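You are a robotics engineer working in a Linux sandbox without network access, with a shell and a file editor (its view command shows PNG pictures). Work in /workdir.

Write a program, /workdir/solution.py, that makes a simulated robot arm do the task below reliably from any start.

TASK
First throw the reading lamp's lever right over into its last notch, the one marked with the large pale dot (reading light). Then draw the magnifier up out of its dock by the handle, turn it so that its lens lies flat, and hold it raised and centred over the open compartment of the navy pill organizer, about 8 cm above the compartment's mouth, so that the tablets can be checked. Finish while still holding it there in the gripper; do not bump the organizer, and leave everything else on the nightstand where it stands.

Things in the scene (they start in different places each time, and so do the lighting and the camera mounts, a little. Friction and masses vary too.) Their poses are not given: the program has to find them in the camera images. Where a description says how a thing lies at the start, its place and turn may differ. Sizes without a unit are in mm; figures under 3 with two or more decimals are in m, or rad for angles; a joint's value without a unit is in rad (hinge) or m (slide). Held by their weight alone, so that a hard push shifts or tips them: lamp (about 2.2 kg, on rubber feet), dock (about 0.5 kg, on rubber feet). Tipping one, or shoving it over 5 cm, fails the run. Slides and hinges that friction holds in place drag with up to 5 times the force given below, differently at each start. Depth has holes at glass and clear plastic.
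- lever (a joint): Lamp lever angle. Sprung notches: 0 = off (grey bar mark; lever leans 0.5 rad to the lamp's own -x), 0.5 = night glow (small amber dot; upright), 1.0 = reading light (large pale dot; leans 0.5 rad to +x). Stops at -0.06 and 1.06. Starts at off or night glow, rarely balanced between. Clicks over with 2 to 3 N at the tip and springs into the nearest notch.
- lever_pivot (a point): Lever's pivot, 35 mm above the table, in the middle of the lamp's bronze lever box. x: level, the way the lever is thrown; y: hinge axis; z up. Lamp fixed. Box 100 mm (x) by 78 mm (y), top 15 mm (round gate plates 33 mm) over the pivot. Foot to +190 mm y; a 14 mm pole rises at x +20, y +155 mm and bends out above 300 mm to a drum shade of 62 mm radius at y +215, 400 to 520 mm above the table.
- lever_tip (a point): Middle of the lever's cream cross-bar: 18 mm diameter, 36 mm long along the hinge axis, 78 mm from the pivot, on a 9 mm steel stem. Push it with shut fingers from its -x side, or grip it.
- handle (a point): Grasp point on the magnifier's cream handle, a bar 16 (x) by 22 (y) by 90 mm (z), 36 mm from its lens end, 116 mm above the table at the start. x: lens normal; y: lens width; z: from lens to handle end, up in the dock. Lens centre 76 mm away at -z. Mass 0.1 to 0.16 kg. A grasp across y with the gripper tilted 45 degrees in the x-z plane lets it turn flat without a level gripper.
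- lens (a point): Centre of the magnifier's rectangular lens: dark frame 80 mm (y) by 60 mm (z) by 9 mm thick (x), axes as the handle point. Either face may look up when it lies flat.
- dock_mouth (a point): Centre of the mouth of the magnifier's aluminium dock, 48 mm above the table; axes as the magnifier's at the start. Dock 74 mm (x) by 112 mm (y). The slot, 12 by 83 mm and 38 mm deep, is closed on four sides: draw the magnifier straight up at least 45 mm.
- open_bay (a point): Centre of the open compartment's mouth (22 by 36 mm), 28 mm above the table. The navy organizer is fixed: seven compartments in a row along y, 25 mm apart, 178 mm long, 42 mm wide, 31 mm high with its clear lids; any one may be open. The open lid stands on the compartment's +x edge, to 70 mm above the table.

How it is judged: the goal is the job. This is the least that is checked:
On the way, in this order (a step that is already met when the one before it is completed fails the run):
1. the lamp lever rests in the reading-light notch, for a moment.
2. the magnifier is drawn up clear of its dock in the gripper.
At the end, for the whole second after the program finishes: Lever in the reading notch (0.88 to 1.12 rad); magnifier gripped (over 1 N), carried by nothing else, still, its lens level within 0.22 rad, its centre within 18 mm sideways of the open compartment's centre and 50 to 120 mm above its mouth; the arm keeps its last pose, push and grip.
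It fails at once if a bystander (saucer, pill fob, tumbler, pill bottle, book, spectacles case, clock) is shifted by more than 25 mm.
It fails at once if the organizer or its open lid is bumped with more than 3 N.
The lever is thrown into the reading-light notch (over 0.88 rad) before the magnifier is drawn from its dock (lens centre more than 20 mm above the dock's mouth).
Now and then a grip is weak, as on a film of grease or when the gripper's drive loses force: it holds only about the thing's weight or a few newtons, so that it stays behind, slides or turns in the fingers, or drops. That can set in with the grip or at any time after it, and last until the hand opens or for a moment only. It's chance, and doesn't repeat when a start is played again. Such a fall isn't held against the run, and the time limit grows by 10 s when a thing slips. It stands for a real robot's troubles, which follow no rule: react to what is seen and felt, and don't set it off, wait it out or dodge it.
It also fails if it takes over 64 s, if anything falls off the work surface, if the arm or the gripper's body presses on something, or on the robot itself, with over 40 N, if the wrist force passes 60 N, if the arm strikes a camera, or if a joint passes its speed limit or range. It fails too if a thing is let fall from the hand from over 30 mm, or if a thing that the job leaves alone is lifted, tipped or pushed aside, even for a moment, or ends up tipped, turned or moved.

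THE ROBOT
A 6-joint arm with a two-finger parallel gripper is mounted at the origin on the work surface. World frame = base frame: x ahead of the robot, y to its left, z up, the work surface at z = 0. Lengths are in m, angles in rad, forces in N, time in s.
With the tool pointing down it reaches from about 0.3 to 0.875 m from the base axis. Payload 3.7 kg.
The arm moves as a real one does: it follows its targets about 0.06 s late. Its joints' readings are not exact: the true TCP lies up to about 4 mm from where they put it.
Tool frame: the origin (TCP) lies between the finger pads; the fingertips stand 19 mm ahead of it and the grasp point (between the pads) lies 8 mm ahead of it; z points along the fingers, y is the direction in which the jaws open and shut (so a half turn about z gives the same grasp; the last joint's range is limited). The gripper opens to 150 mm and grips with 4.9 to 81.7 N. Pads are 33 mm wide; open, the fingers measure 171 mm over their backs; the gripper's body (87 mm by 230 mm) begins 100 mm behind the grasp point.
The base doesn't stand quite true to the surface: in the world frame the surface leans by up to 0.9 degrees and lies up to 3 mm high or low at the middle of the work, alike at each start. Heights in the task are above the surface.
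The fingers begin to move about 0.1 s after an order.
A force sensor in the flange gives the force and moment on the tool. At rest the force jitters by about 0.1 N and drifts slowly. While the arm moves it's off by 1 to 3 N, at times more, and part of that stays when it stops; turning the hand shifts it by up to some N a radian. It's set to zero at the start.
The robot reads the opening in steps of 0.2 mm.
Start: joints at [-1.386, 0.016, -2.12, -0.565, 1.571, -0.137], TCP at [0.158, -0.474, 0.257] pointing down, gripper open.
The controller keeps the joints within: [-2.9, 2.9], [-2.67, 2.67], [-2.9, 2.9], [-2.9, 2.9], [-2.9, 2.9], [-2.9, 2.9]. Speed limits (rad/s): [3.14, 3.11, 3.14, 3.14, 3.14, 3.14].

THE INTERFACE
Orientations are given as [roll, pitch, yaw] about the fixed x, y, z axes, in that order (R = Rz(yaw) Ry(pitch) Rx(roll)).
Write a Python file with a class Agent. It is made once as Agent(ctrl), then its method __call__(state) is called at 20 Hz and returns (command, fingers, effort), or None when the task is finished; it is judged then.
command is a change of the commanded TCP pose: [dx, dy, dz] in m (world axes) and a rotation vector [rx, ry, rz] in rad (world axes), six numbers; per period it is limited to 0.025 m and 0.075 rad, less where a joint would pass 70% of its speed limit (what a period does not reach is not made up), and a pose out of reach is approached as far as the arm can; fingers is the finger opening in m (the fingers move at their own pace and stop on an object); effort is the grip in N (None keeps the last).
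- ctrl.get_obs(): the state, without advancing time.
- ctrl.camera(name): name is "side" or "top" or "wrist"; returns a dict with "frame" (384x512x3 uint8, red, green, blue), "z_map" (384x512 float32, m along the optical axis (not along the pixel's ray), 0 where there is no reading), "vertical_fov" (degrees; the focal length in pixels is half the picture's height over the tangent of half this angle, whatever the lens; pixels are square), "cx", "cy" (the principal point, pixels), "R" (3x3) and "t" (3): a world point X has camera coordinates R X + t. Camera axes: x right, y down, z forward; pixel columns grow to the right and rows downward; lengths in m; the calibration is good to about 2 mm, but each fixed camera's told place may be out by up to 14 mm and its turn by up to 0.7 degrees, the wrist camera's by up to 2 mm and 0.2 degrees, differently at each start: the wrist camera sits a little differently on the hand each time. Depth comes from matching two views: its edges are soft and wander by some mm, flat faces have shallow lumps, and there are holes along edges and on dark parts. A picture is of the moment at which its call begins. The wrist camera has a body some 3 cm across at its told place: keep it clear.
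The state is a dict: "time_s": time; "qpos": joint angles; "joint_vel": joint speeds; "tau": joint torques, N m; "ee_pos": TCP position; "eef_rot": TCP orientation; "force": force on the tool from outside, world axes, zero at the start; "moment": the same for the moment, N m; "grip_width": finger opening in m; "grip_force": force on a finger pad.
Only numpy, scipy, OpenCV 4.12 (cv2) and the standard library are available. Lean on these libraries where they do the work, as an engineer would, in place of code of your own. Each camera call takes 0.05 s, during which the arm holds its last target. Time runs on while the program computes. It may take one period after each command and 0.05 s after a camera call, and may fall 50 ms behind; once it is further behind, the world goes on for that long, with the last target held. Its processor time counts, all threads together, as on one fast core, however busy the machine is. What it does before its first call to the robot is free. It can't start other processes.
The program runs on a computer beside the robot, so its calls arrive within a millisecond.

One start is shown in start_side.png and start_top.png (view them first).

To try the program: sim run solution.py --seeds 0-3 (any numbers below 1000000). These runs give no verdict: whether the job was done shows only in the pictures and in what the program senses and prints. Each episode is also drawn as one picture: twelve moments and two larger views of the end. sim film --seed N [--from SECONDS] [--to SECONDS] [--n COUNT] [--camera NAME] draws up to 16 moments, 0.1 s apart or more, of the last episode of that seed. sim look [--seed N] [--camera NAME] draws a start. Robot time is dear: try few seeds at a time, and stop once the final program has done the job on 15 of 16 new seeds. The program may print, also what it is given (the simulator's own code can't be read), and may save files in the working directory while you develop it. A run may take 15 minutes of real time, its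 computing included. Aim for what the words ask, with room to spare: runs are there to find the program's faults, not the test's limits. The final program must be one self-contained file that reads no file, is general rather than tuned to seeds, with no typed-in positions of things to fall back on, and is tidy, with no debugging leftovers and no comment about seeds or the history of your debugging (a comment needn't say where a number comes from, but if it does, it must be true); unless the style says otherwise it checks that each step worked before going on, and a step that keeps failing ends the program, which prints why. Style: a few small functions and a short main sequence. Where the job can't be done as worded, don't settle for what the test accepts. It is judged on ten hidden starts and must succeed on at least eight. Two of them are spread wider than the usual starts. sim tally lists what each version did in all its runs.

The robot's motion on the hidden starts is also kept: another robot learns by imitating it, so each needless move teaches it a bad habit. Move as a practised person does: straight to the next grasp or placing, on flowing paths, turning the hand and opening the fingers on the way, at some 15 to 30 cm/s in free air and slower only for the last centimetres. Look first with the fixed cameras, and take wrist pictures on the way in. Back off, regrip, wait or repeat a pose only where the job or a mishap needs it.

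View /workdir/start_side.png

View /workdir/start_top.png

```bash
cd /workdir; ls -la; sim --help; sim run --help; sim look --help; sim film --help; nproc; python3 -V
```

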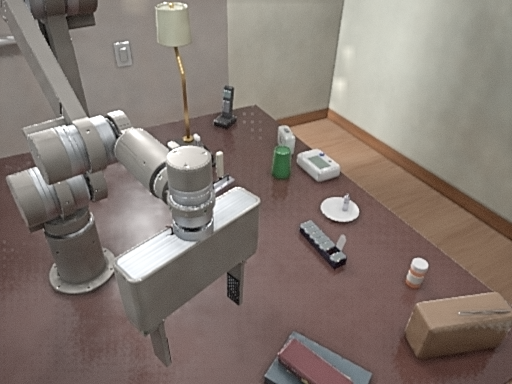

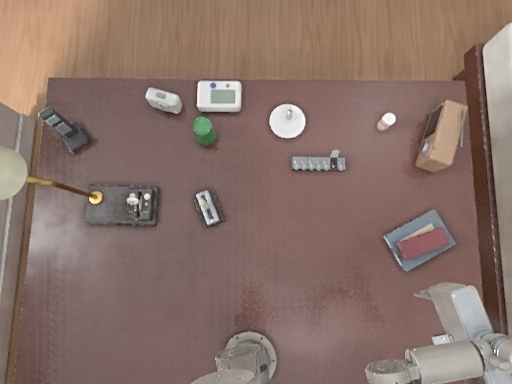

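```text
total 532
drwxr-xr-x  3 agent agent   4096 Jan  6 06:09 .
drwxr-xr-x 23 root  root    4096 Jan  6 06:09 ..
drwxr-xr-x  2 agent agent   4096 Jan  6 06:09 pics
-rw-r--r--  1 agent agent 280259 Jan  1  1970 start_side.png
-rw-r--r--  1 agent agent 248462 Jan  1  1970 start_top.png
usage: sim [-h] {run,look,film,tally} ...

positional arguments:
  {run,look,film,tally}

options:
  -h, --help            show this help message and exit
usage: sim run [-h] [--seeds SEEDS] [--film] program

positional arguments:
  program

options:
  -h, --help     show this help message and exit
  --seeds SEEDS
  --film
usage: sim look [-h] [--seed SEED] [--camera CAMERA]

options:
  -h, --help       show this help message and exit
  --seed SEED
  --camera CAMERA
usage: sim film [-h] [--seed SEED] [--from START] [--to STOP] [--n N]
                [--camera CAMERA]

options:
  -h, --help       show this help message and exit
  --seed SEED
  --from START
  --to STOP
  --n N
  --camera CAMERA
4
Python 3.13.15
```

```bash
cd /workdir; mkdir -p data; cat > cap.py <<'E'
import numpy as np, pickle, os, time
class Agent:
    def __init__(s, ctrl):
        s.c=ctrl
    def __call__(s, st):
        d={n:s.c.camera(n) for n in ("top","side","wrist")}
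        d['st']=st
        k=len(os.listdir('/workdir/data'))
        pickle.dump(d,open('/workdir/data/s%d_%d.pkl'%(k,os.getpid()),'wb'))
        print(k,st)
        for n in ("top","side","wrist"):
            print(n,{a:b for a,b in d[n].items() if a not in('frame','z_map')})
        return None
E
time sim run cap.py --seeds 0-0; ls data pics; sim tally
```

```text
seed 0: ran (1.45 s)
  peaks (forces smoothed over 0.04 s; joint_speed as a share of its limit): {'wrist_N': 0.03, 'joint_speed': 0.0}
  printed:
    0 {'time_s': 0.0, 'qpos': array([-1.38581097,  0.0161911 , -2.11961476, -0.56426788,  1.57080142,
           -0.13683185]), 'joint_vel': array([ 1.76764523e-03, -3.38378888e-03, -3.62318091e-03, -1.93458004e-03,
           -2.58102003e-03,  1.71703747e-05]), 'tau': array([-4.37579348e-02, -2.08379600e+01,  1.83483764e+01, -4.78972559e+00,
           -5.60255073e-03,  4.44141724e-03]), 'ee_pos': array([ 0.15812421, -0.47417016,  0.25728069]), 'eef_rot': array([-3.14148644e+00,  7.34027874e-04, -1.24897908e+00]), 'force': array([0., 0., 0.]), 'moment': array([-7.20445265e-05, -1.01368950e-03,  6.13191323e-04]), 'grip_force': 0.0, 'grip_width': 0.149947}
    top {'vertical_fov': 55.1585047147145, 'cx': 252.7471939271245, 'cy': 190.024200860606, 'R': array([[-0.01300491, -0.99984553, -0.01182316],
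           [-0.98499711,  0.01484487, -0.17193114],
           [ 0.1720801 ,  0.00940983, -0.98503802]]), 't': array([-0.01813036,  0.54727447,  1.16060529])}
    side {'vertical_fov': 51.26550890008296, 'cx': 254.29341266067482, 'cy': 190.9427423090321, 'R': array([[ 0.86245697, -0.50605297, -0.00885229],
           [-0.29771169, -0.49308506, -0.81745634],
           [ 0.40931128,  0.70765635, -0.57592253]]), 't': array([-0.46814654,  0.23076508,  1.06602323])}
    wrist {'vertical_fov': 69.82881402706542, 'cx': 253.31638747334043, 'cy': 188.04596670776877, 'R': array([[-0.94880556, -0.31585844, -0.00120837],
           [-0.30689334,  0.92095676,  0.24011483],
           [-0.07472944,  0.22819313, -0.97074374]]), 't': array([-0.02349925,  0.45431834,  0.57089673])}
1 run
data:
s0_865.pkl

pics:
version 1, cap.py: 1 runs, on seeds 0; peak wrist force 0 N, highest fall 0 mm, largest shift of a thing to be left alone 0 mm
The program as it stands hasn't run.

real	0m10.929s
user	0m0.055s
sys	0m0.005s
```

```bash
cd /workdir; sim run cap.py --seeds 1-11 | grep -E "^seed"; ls -t data pics; cat > mont.py <<'E'
import pickle,glob,cv2,numpy as np
fs=sorted(glob.glob('data/s*.pkl'),key=lambda f:(int(f[6:].split('_')[0]),f))
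print(fs)
D=[pickle.load(open(f,'rb')) for f in fs]
for n in('top','side'):
    im=np.vstack([np.hstack([D[r*3+c][n]['frame'] for c in range(3)]) for r in range(4)])
    cv2.imwrite('m_%s.png'%n,im[...,::-1])
E
python3 mont.py
```

```text
seed 1: ran (1.45 s)
seed 2: ran (1.45 s)
seed 3: ran (1.45 s)
seed 4: ran (1.45 s)
seed 5: ran (1.45 s)
seed 6: ran (1.45 s)
seed 7: ran (1.45 s)
seed 8: ran (1.45 s)
seed 9: ran (1.45 s)
seed 10: ran (1.45 s)
seed 11: ran (1.45 s)
data:
s11_2097.pkl
s10_2051.pkl
s9_1826.pkl
s8_1568.pkl
s7_1565.pkl
s6_1562.pkl
s5_1559.pkl
s4_1032.pkl
s3_1029.pkl
s2_1028.pkl
s1_1027.pkl
s0_865.pkl

pics:
['data/s0_865.pkl', 'data/s1_1027.pkl', 'data/s2_1028.pkl', 'data/s3_1029.pkl', 'data/s4_1032.pkl', 'data/s5_1559.pkl', 'data/s6_1562.pkl', 'data/s7_1565.pkl', 'data/s8_1568.pkl', 'data/s9_1826.pkl', 'data/s10_2051.pkl', 'data/s11_2097.pkl']
```

View /workdir/m_top.png

View /workdir/m_side.png

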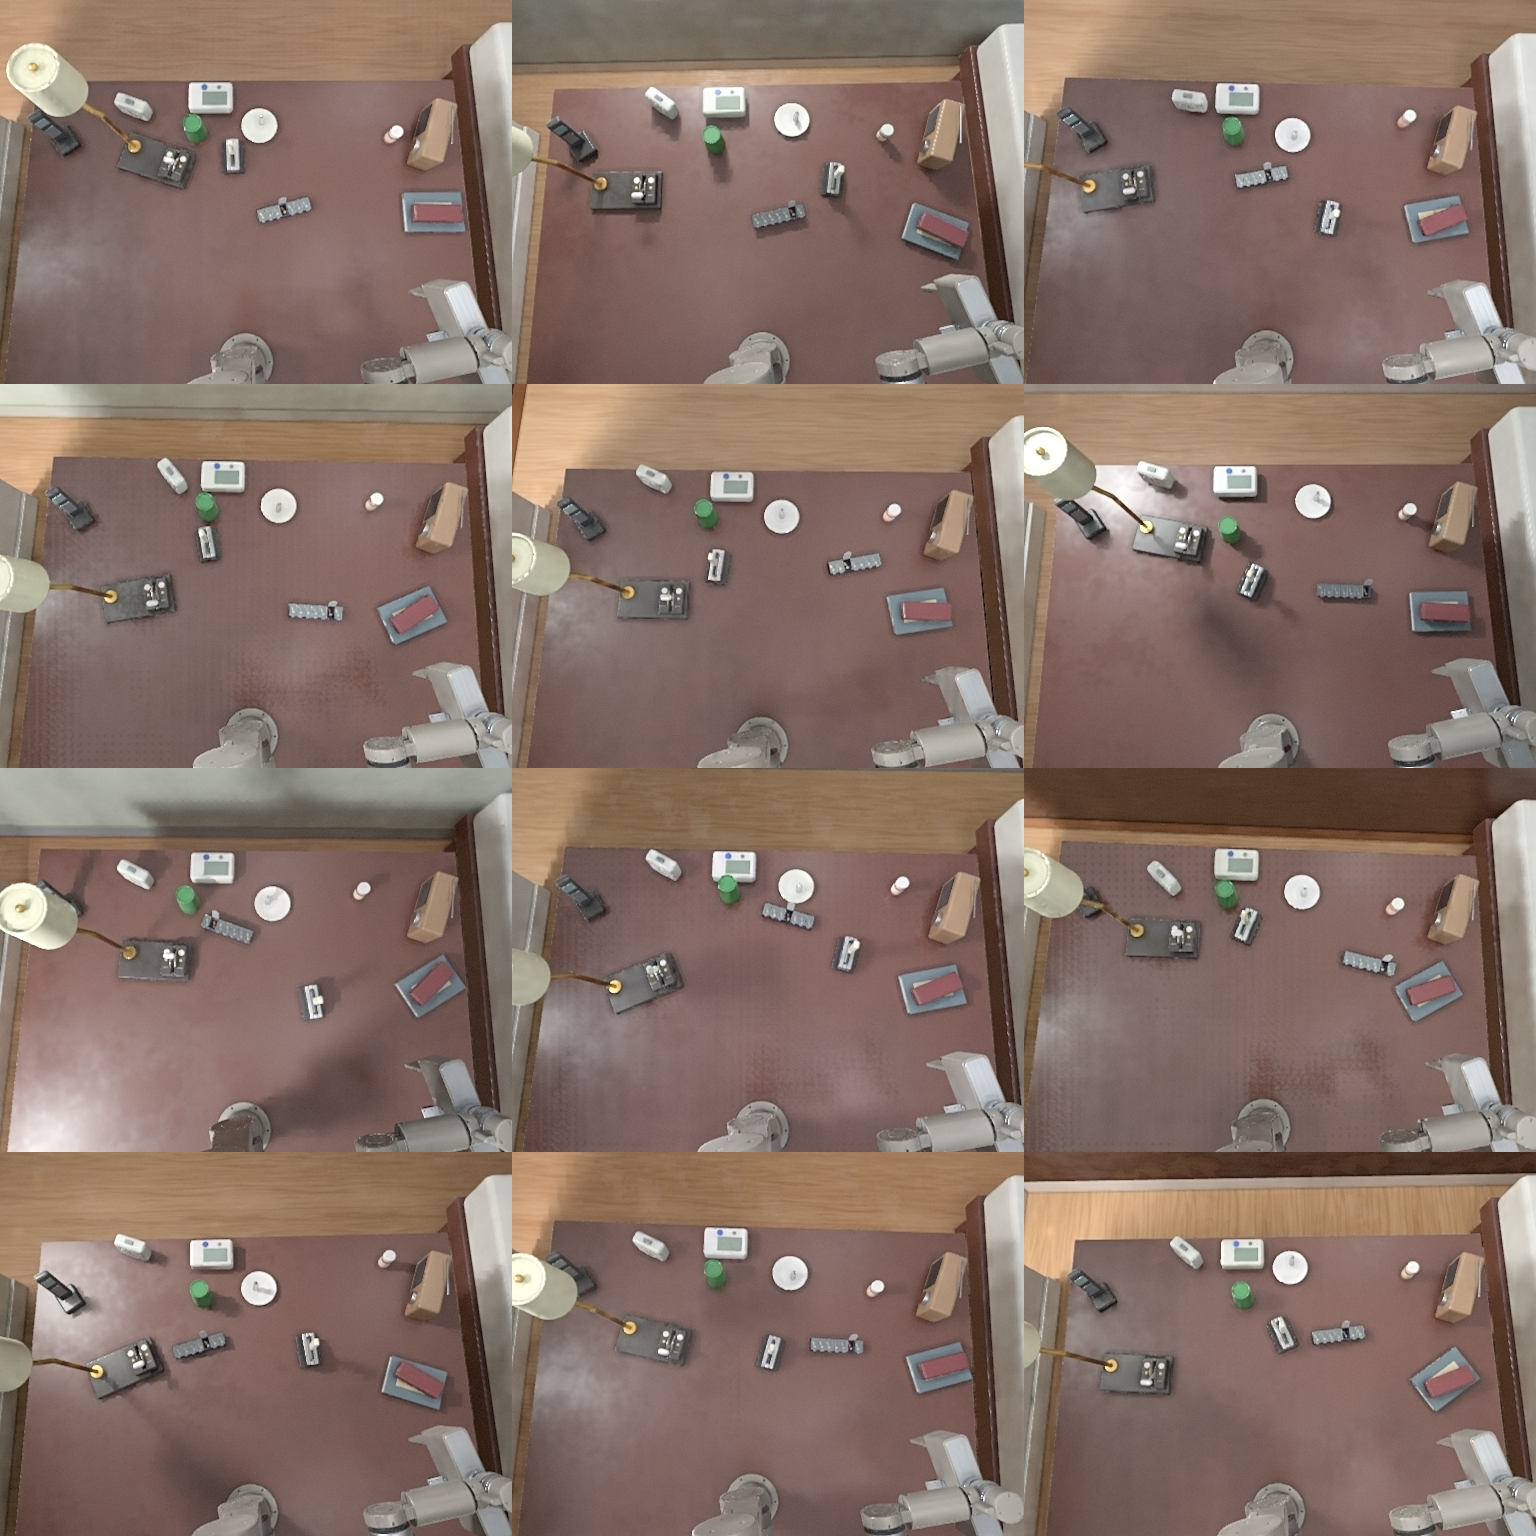

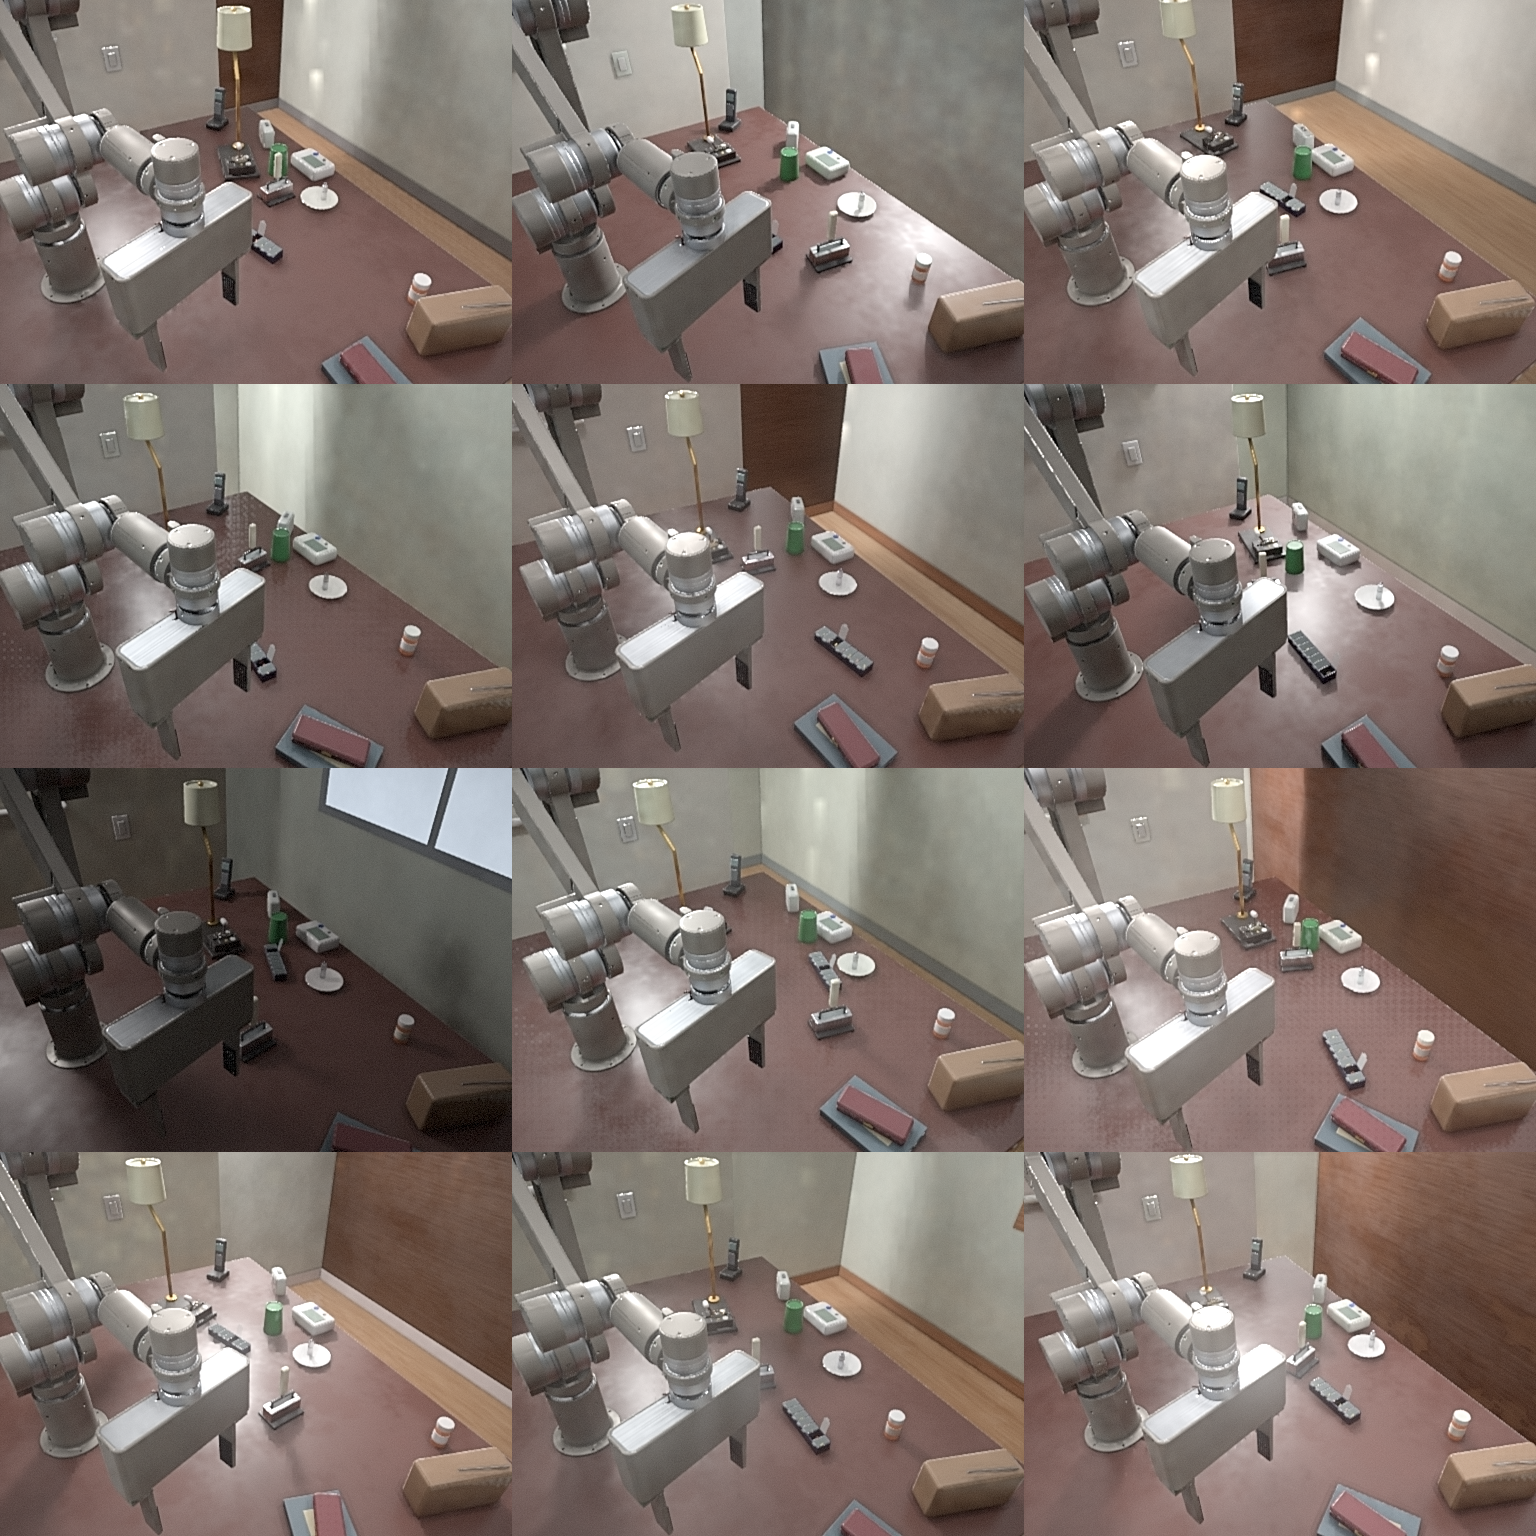

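```bash
cd /workdir; cat > util.py <<'E'
import pickle,glob,cv2,numpy as np
def load():
    fs=sorted(glob.glob('data/s*.pkl'),key=lambda f:(int(f[6:].split('_')[0]),f))
    return [pickle.load(open(f,'rb')) for f in fs]
def cloud(c):
    f=192/np.tan(np.radians(c['vertical_fov'])/2)
    v,u=np.mgrid[:384,:512]; z=c['z_map']
    P=np.stack([(u-c['cx'])/f*z,(v-c['cy'])/f*z,z],-1)
    return (P-c['t'])@c['R']
def hviz(c,lo=-.01,hi=.15):
    P=cloud(c); h=np.clip((P[...,2]-lo)/(hi-lo),0,1)
    im=cv2.applyColorMap((h*255).astype(np.uint8),cv2.COLORMAP_TURBO); im[c['z_map']==0]=0
    return im
E
cat > v.py <<'E'
from util import *
D=load()
rows=[]
for i in (0,3,6):
    c=D[i]['top']
    a=c['frame'][90:260,60:400,::-1]; b=hviz(c)[90:260,60:400]
    rows.append(cv2.resize(np.hstack([a,b]),None,fx=3,fy=3,interpolation=cv2.INTER_NEAREST))
cv2.imwrite('v.png',np.vstack(rows))
cv2.imwrite('w.png',np.hstack([D[0]['wrist']['frame'][...,::-1],hviz(D[0]['wrist'])]))
from scipy.spatial.transform import Rotation as Ro
for d in D[:5]:
    c=d['wrist'];R=Ro.from_euler('xyz',d['st']['eef_rot']).as_matrix()
    print(R.T@(-c['R'].T@c['t']-d['st']['ee_pos']), (R.T@c['R'].T).round(3).tolist(), -d['top']['R'].T@d['top']['t'],-d['side']['R'].T@d['side']['t'])
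E
python3 v.py
```

View /workdir/v.png

View /workdir/w.png

```text
[ 0.07811841  0.02431129 -0.18785675] [[-0.0, -0.971, -0.239], [1.0, -0.0, -0.001], [0.001, -0.239, 0.971]] [ 0.33911092 -0.03717288  1.2371195 ] [ 0.03612238 -0.87749824  0.79844301]
[ 0.07812071  0.02431714 -0.18787038] [[-0.0, -0.971, -0.239], [1.0, -0.0, -0.001], [0.001, -0.239, 0.971]] [ 0.31176163 -0.02377314  1.25209611] [ 0.03596535 -0.86420173  0.81399731]
[ 0.07812135  0.02432596 -0.18786672] [[-0.0, -0.971, -0.239], [1.0, -0.0, -0.001], [0.001, -0.239, 0.971]] [ 0.33025325 -0.01082932  1.26644936] [ 0.03453174 -0.85564368  0.83728702]
[ 0.07812347  0.02432273 -0.18787662] [[-0.0, -0.971, -0.239], [1.0, -0.0, -0.001], [0.001, -0.239, 0.971]] [ 0.34234899 -0.0271178   1.26541897] [ 0.01550636 -0.84603607  0.80339168]
[ 0.07811981  0.02432021 -0.1878746 ] [[-0.0, -0.971, -0.239], [1.0, -0.0, -0.001], [0.001, -0.239, 0.971]] [ 0.31445756 -0.03803487  1.25179403] [ 0.05127883 -0.8942881   0.82832154]
```

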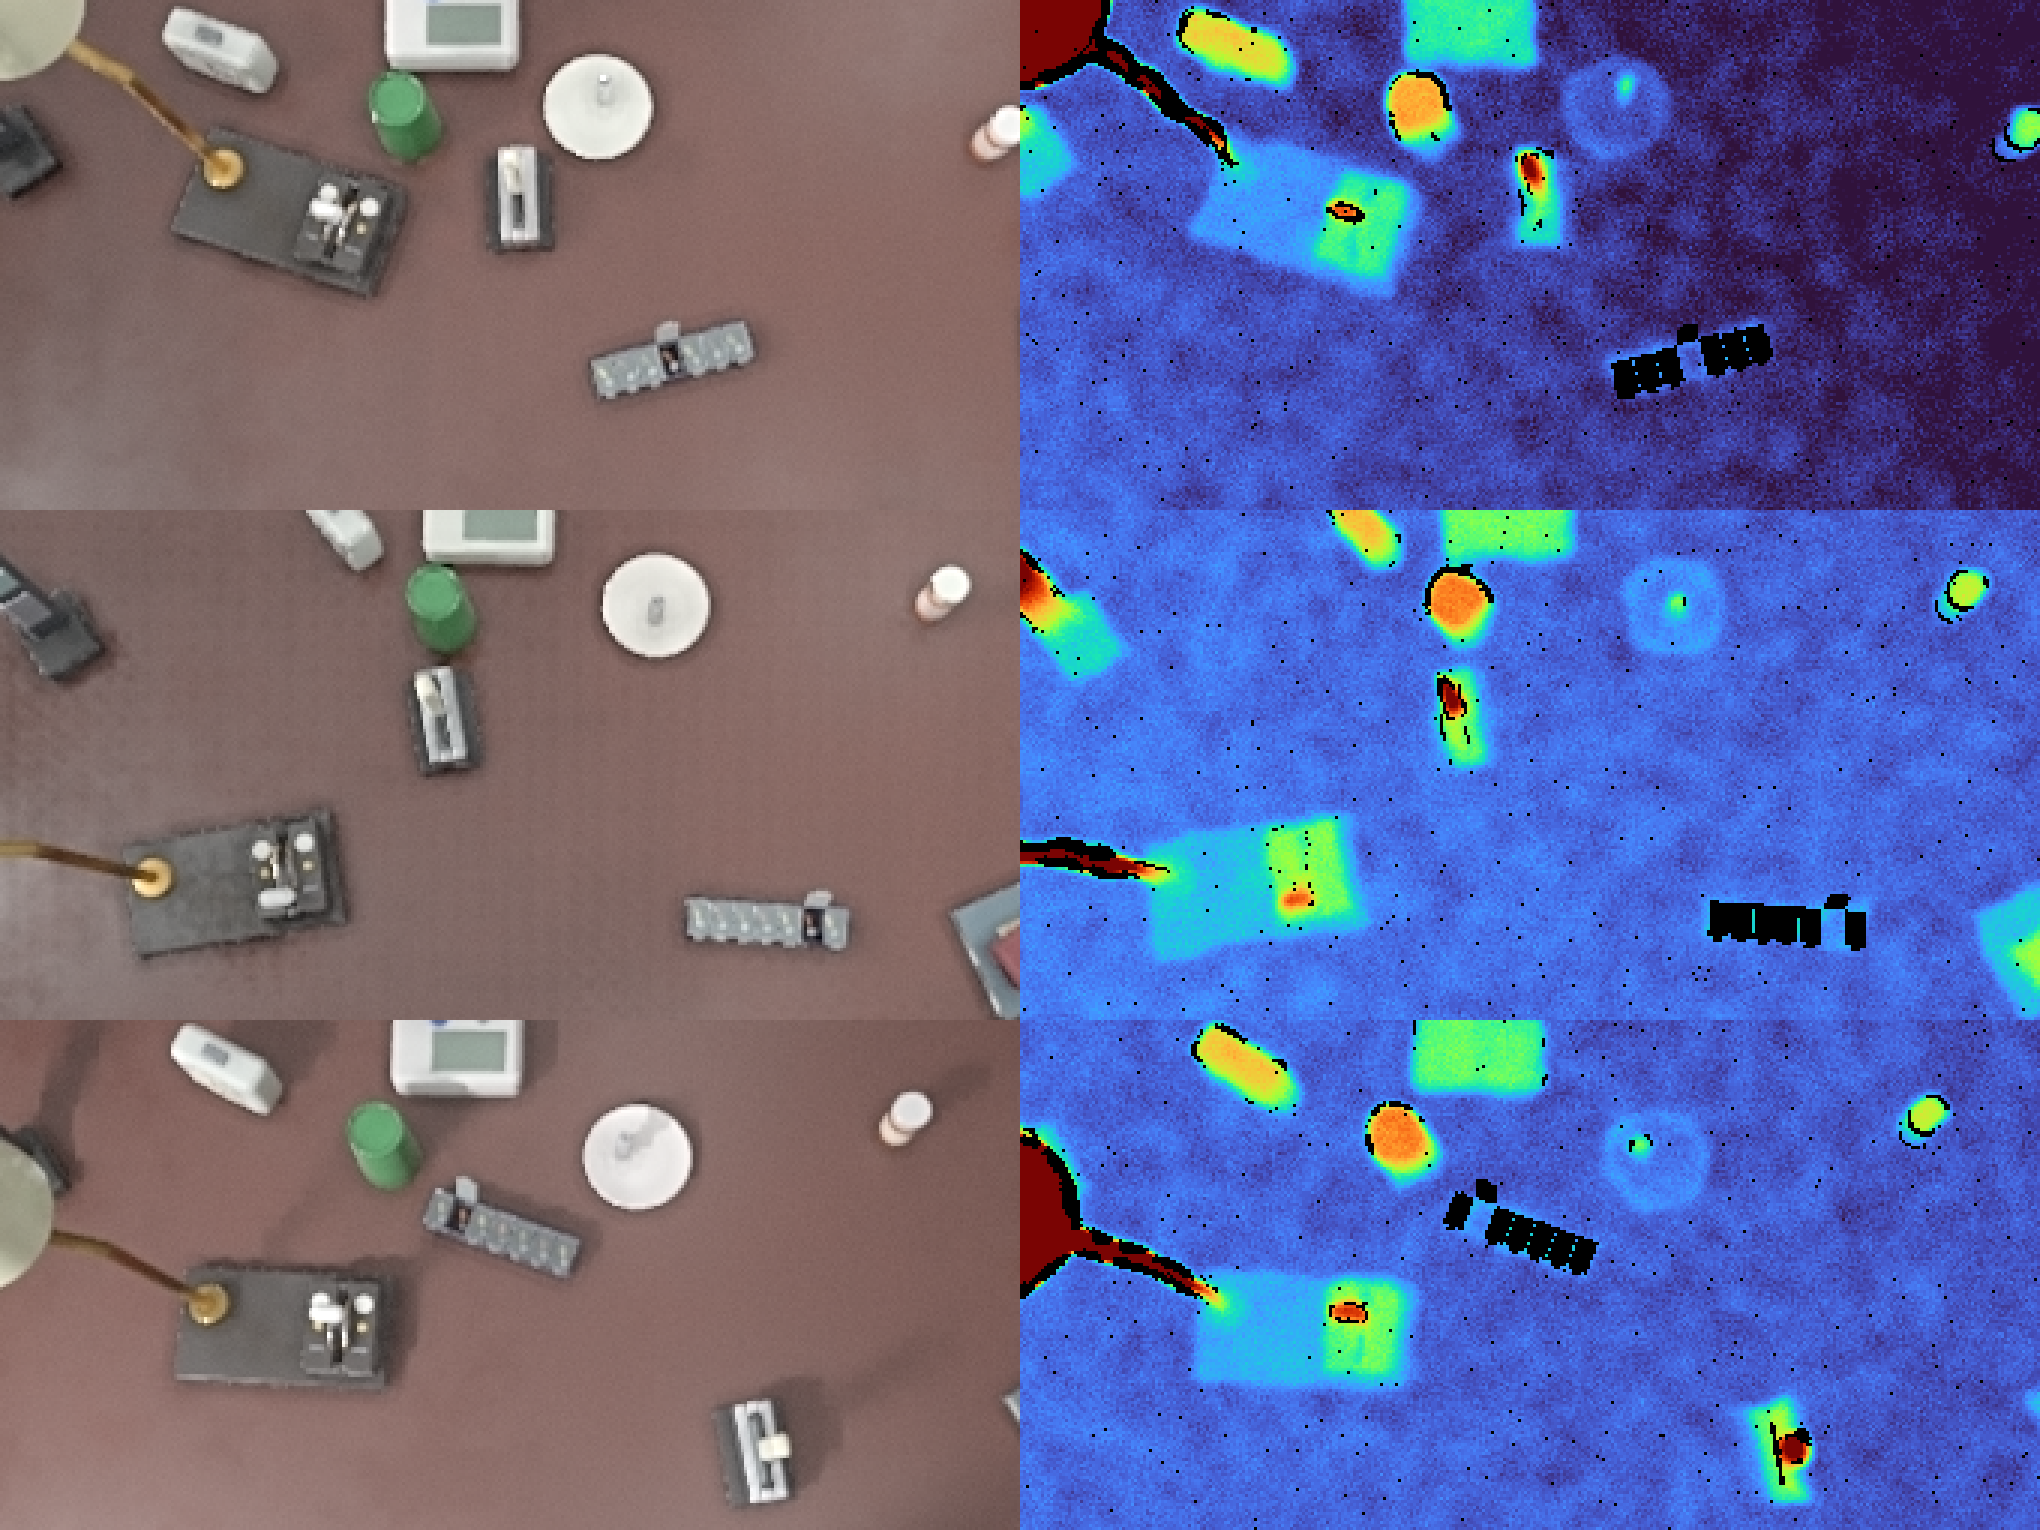

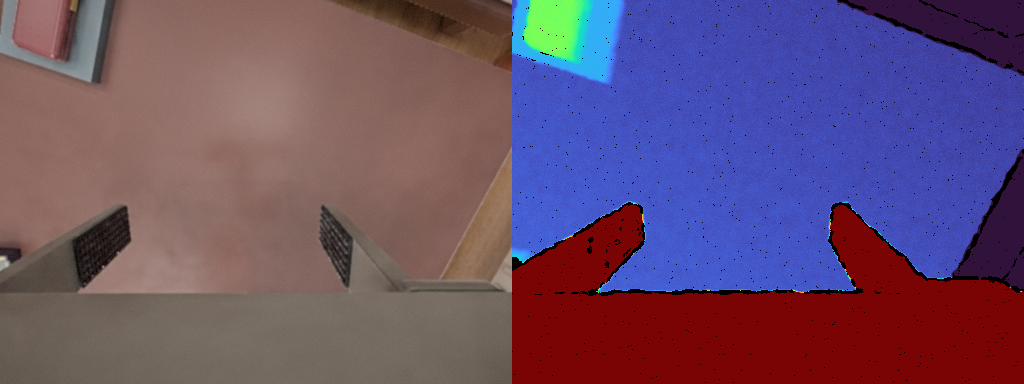

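```bash
cd /workdir; cat > p1.py <<'E'
from util import *
import time
from scipy import ndimage as ndi
def view(c):
    P=cloud(c); z=c['z_map']; ok=z>0
    Q=P[::4,::4][ok[::4,::4]]; Q=Q[abs(Q[:,2])<.04]
    A=np.c_[Q[:,:2],np.ones(len(Q))]; keep=np.ones(len(Q),bool)
    for tol in(.02,.01,.005,.004):
        pl=np.linalg.lstsq(A[keep],Q[keep,2],rcond=None)[0]; keep=abs(A@pl-Q[:,2])<tol
    H=P[...,2]-P[...,:2]@pl[:2]-pl[2]
    return P,H,ok,pl
def ortho(P,H,ok,cell=.004,x0=.2,y0=-.55,x1=.9,y1=.65):
    i=((x1-P[ok][:,0])/cell).astype(int); j=((y1-P[ok][:,1])/cell).astype(int)
    M=np.full((int((x1-x0)/cell),int((y1-y0)/cell)),-1.)
    k=(i>=0)&(j>=0)&(i<M.shape[0])&(j<M.shape[1])
    np.maximum.at(M,(i[k],j[k]),H[ok][k]); return M
if __name__=='__main__':
    ims=[]
    for d in load():
        P,H,ok,pl=view(d['top']); print(pl.round(4), view(d['wrist'])[3].round(4))
        M=ortho(P,H,ok)
        im=cv2.applyColorMap((np.clip(M/.18,0,1)*255).astype(np.uint8),cv2.COLORMAP_TURBO); im[M==-1]=0
        ims.append(cv2.resize(im,None,fx=2,fy=2,interpolation=cv2.INTER_NEAREST))
    cv2.imwrite('v.png',np.vstack([np.hstack(ims[r*3:r*3+3]) for r in range(4)]))
E
python3 p1.py
```

View /workdir/v.png

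```text
[-0.0067  0.0152  0.0018] [0.0027 0.0116 0.0091]
[-0.0064  0.0233  0.0013] [0.0006 0.0111 0.0032]
[0.0008 0.0154 0.0126] [-0.0012  0.0095  0.0019]
[-0.0055  0.0053  0.0135] [0.0013 0.0113 0.0047]
[-0.0077  0.014  -0.0068] [0.0005 0.0111 0.0012]
[-0.0041  0.0134  0.0025] [0.0001 0.0099 0.003 ]
[-0.0016  0.0045  0.0085] [0.0008 0.0115 0.0085]
[ 0.0051  0.0121 -0.0009] [-0.0011  0.0116  0.0056]
[-0.0037  0.0125  0.0124] [-0.0015  0.0099  0.004 ]
[-0.0018  0.0119  0.0061] [0.0002 0.0077 0.0068]
[-0.0064  0.0222  0.0071] [0.0018 0.0105 0.0018]
[-0.0102  0.0117  0.0083] [-0.0027  0.0098  0.0038]
```

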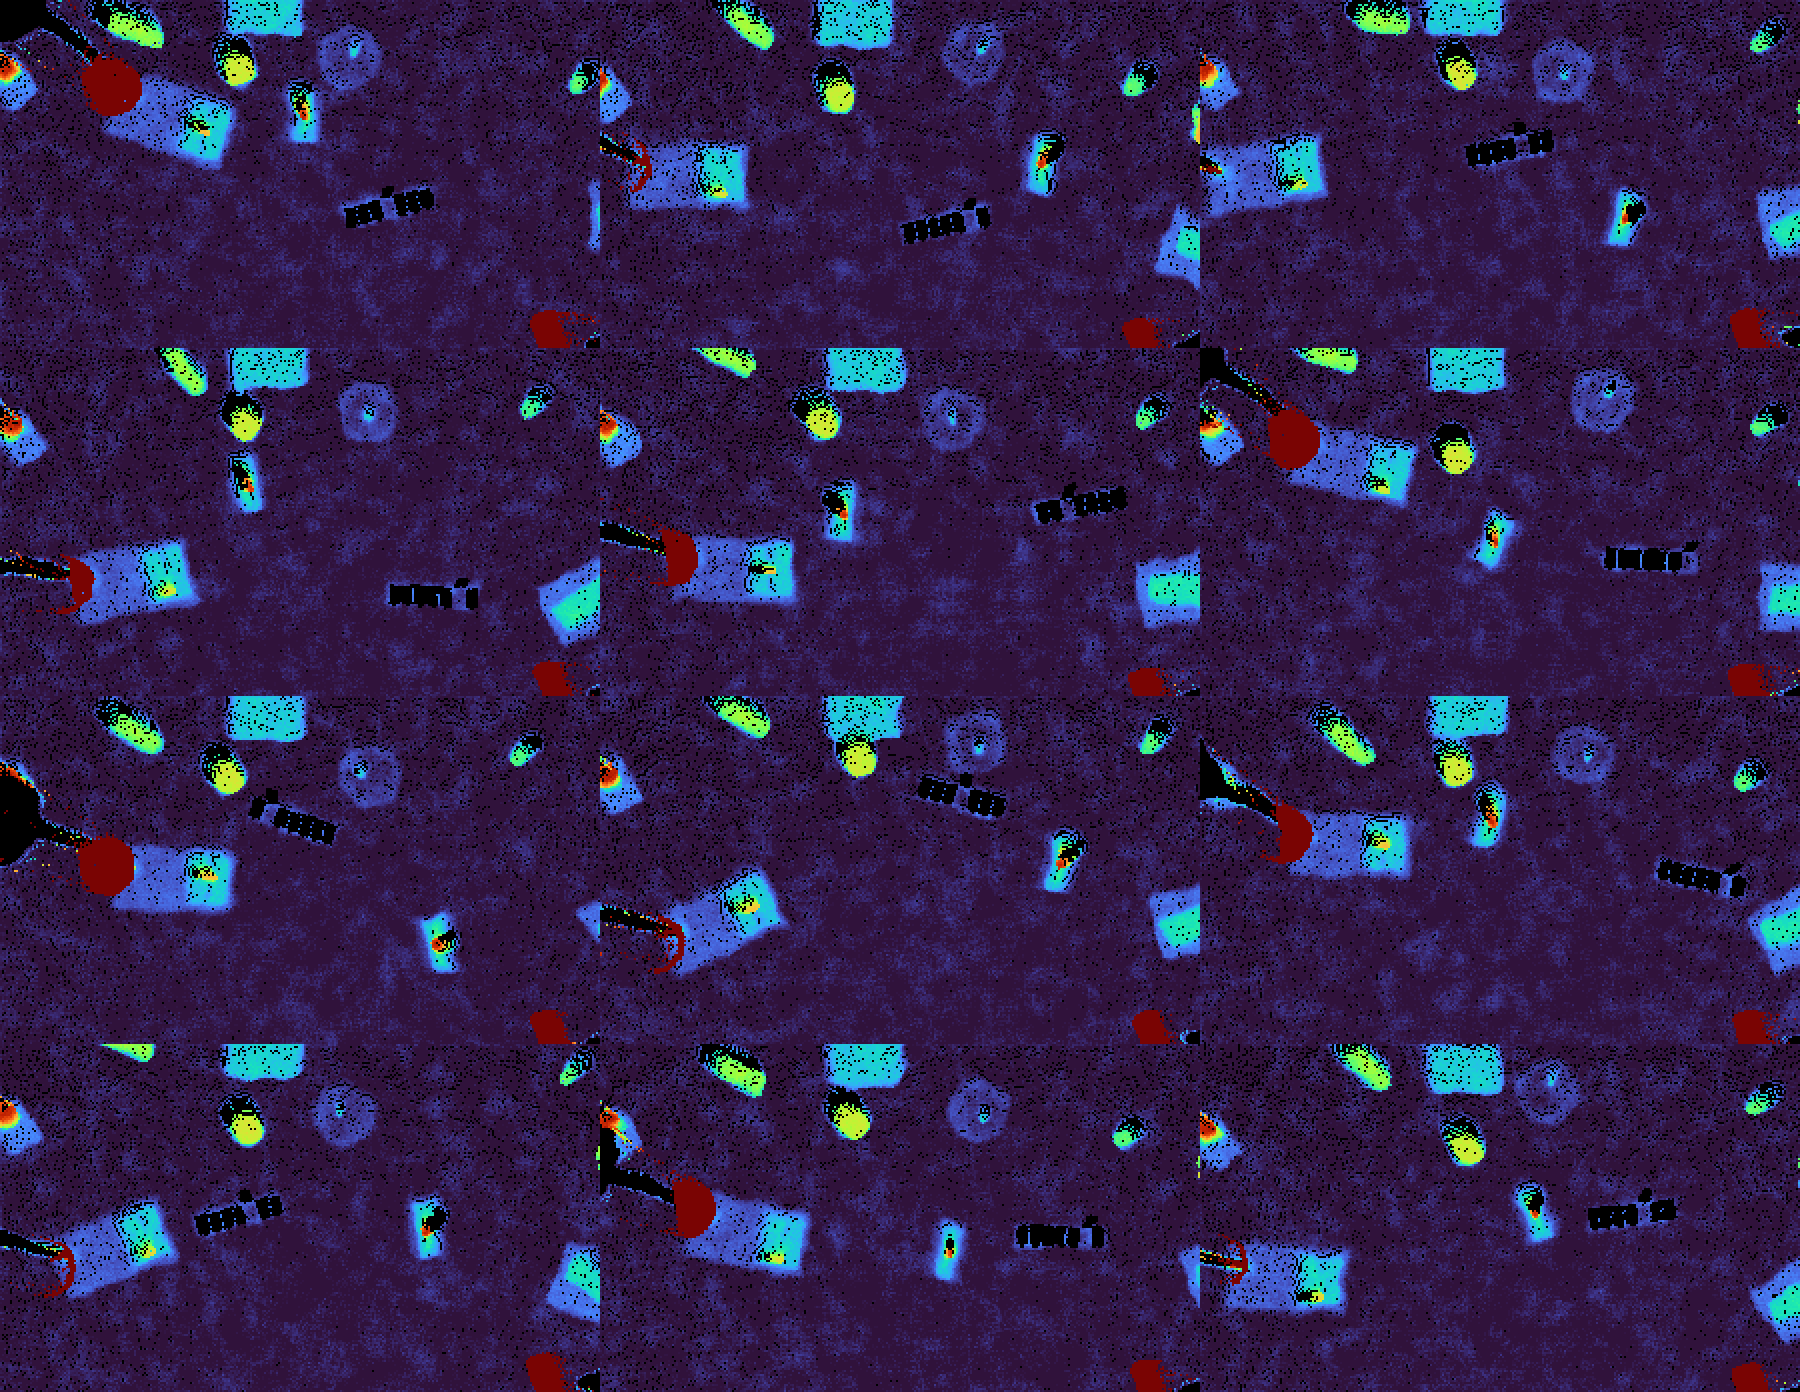

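```bash
cd /workdir; mkdir -p log; cat > ex.py <<'E'
import numpy as np, pickle
from collections import deque
from scipy.spatial.transform import Rotation as Ro
def tool(yaw,tilt=0): return Ro.from_euler('z',yaw)*Ro.from_euler('y',tilt)*Ro.from_euler('x',np.pi)
class Agent:
    def __init__(s,ctrl):
        s.c=ctrl; s.g=None; s.log=[]; s.pics=[]; s.w=.15
    def __call__(s,st):
        s.st=st
        if s.g is None:
            s.p=st['ee_pos'].copy(); s.R=Ro.from_euler('xyz',st['eef_rot']); s.tr=deque([(s.p,s.R)]*8,8); s.g=s.main()
        s.log.append((st,s.p,s.R.as_matrix()))
        r=next(s.g,None)
        if r is None: pickle.dump((s.log,s.pics),open('log/ex.pkl','wb'))
        return r
    def step(s,p,R):
        s.tr.append((p,R)); p=np.mean([a for a,_ in s.tr],0); R=Ro.concatenate([b for _,b in s.tr]).mean()
        c=np.r_[p-s.p,(R*s.R.inv()).as_rotvec()]; s.p,s.R=p,R
        yield c,s.w,20
    def move(s,p,R,v=.25,every=0):
        p0,R0=s.tr[-1]; p=np.array(p); r=(R*R0.inv()).as_rotvec()
        n=int(max(np.linalg.norm(p-p0)/v,np.linalg.norm(r)/1.,.05)/.05)+1
        for k in range(1,n+1):
            yield from s.step(p0+(p-p0)*k/n,Ro.from_rotvec(r*k/n)*R0)
            if every and k%every==0: s.snap()
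    def snap(s): s.pics.append((s.c.get_obs(),s.c.camera('wrist')))
    def settle(s):
        for k in range(12): yield from s.step(*s.tr[-1])
        s.snap()
    def main(s):
        Y=-np.pi/2
        yield from s.move([.6,.25,.24],tool(Y),every=12); yield from s.settle()
        s.w=0
        yield from s.move([.6,.25,.17],tool(Y-.3)); yield from s.settle()
        s.w=.08
        yield from s.move([.67,.05,.26],tool(Y)); yield from s.settle()
        yield from s.move([.67,-.03,.22],tool(Y,.785)); yield from s.settle()
        yield from s.move([.67,.1,.23],tool(Y,-.785)); yield from s.settle()
        yield from s.move([.486,-.05,.13],tool(Y,-.785)); yield from s.settle()
        yield from s.move([.486,-.2,.13],tool(Y,.785)); yield from s.settle()
        yield from s.move([.486,-.1,.2],tool(0,.5)); yield from s.settle()
E
sim run ex.py --seeds 0; ls pics; cat > v.py <<'E'
from util import *
log,pics=pickle.load(open('log/ex.pkl','rb'))
print(len(pics))
ims=[np.hstack([c['frame'][...,::-1],hviz(c,-.01,.18)]) for _,c in pics]
while len(ims)%2: ims.append(ims[0]*0)
r=[np.hstack(ims[i:i+2]) for i in range(0,len(ims),2)]
cv2.imwrite('v.png',np.vstack(r[:4])); cv2.imwrite('w.png',np.vstack(r[4:]))
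for st,p,R in log[::8]: print(round(st['time_s'],2),st['qpos'].round(2),((st['ee_pos']-p)*1e3).round(1),st['force'].round(1),st['moment'].round(2),round(st['grip_width'],4),round(st['grip_force'],1))
E
python3 v.py
```

View /workdir/v.png

View /workdir/w.png

```text
seed 0: stopped at 11.43 s: the force at the wrist passed 60 N (11.43 s)
  peaks (forces smoothed over 0.04 s; joint_speed as a share of its limit): {'wrist_N': 61.84, 'joint_speed': 0.31}
seed 0 drawn, picture: /workdir/pics/film_13_0.png
1 run
film_13_0.png
Traceback (most recent call last):
  File "/workdir/v.py", line 2, in <module>
    log,pics=pickle.load(open('log/ex.pkl','rb'))
                         ~~~~^^^^^^^^^^^^^^^^^^^
FileNotFoundError: [Errno 2] No such file or directory: 'log/ex.pkl'
```

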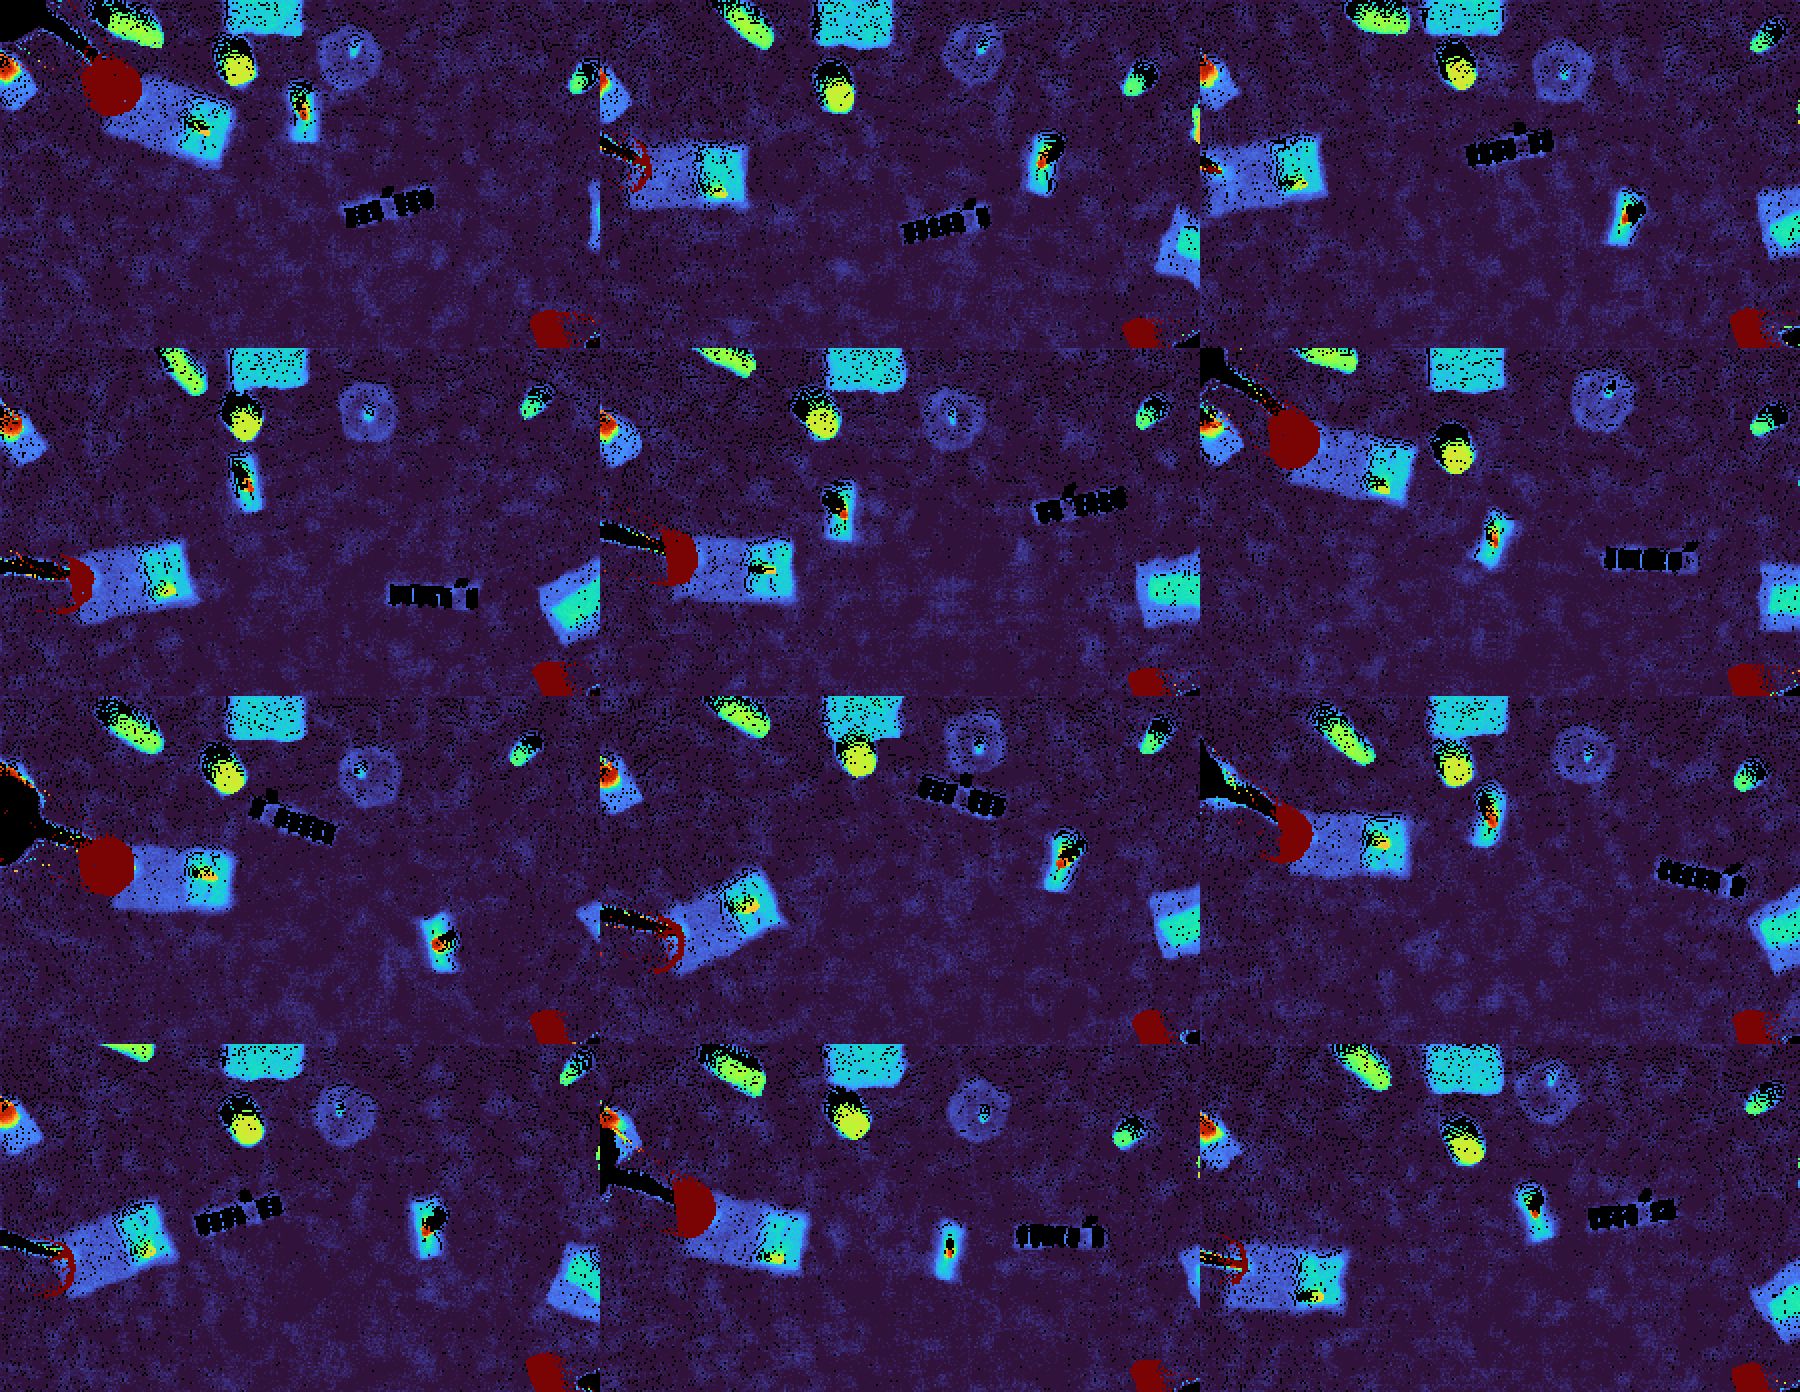

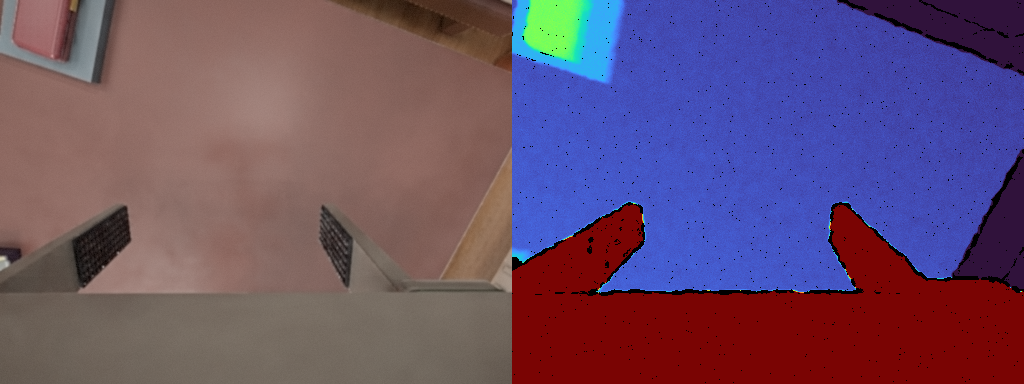

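View /workdir/pics/film_13_0.png

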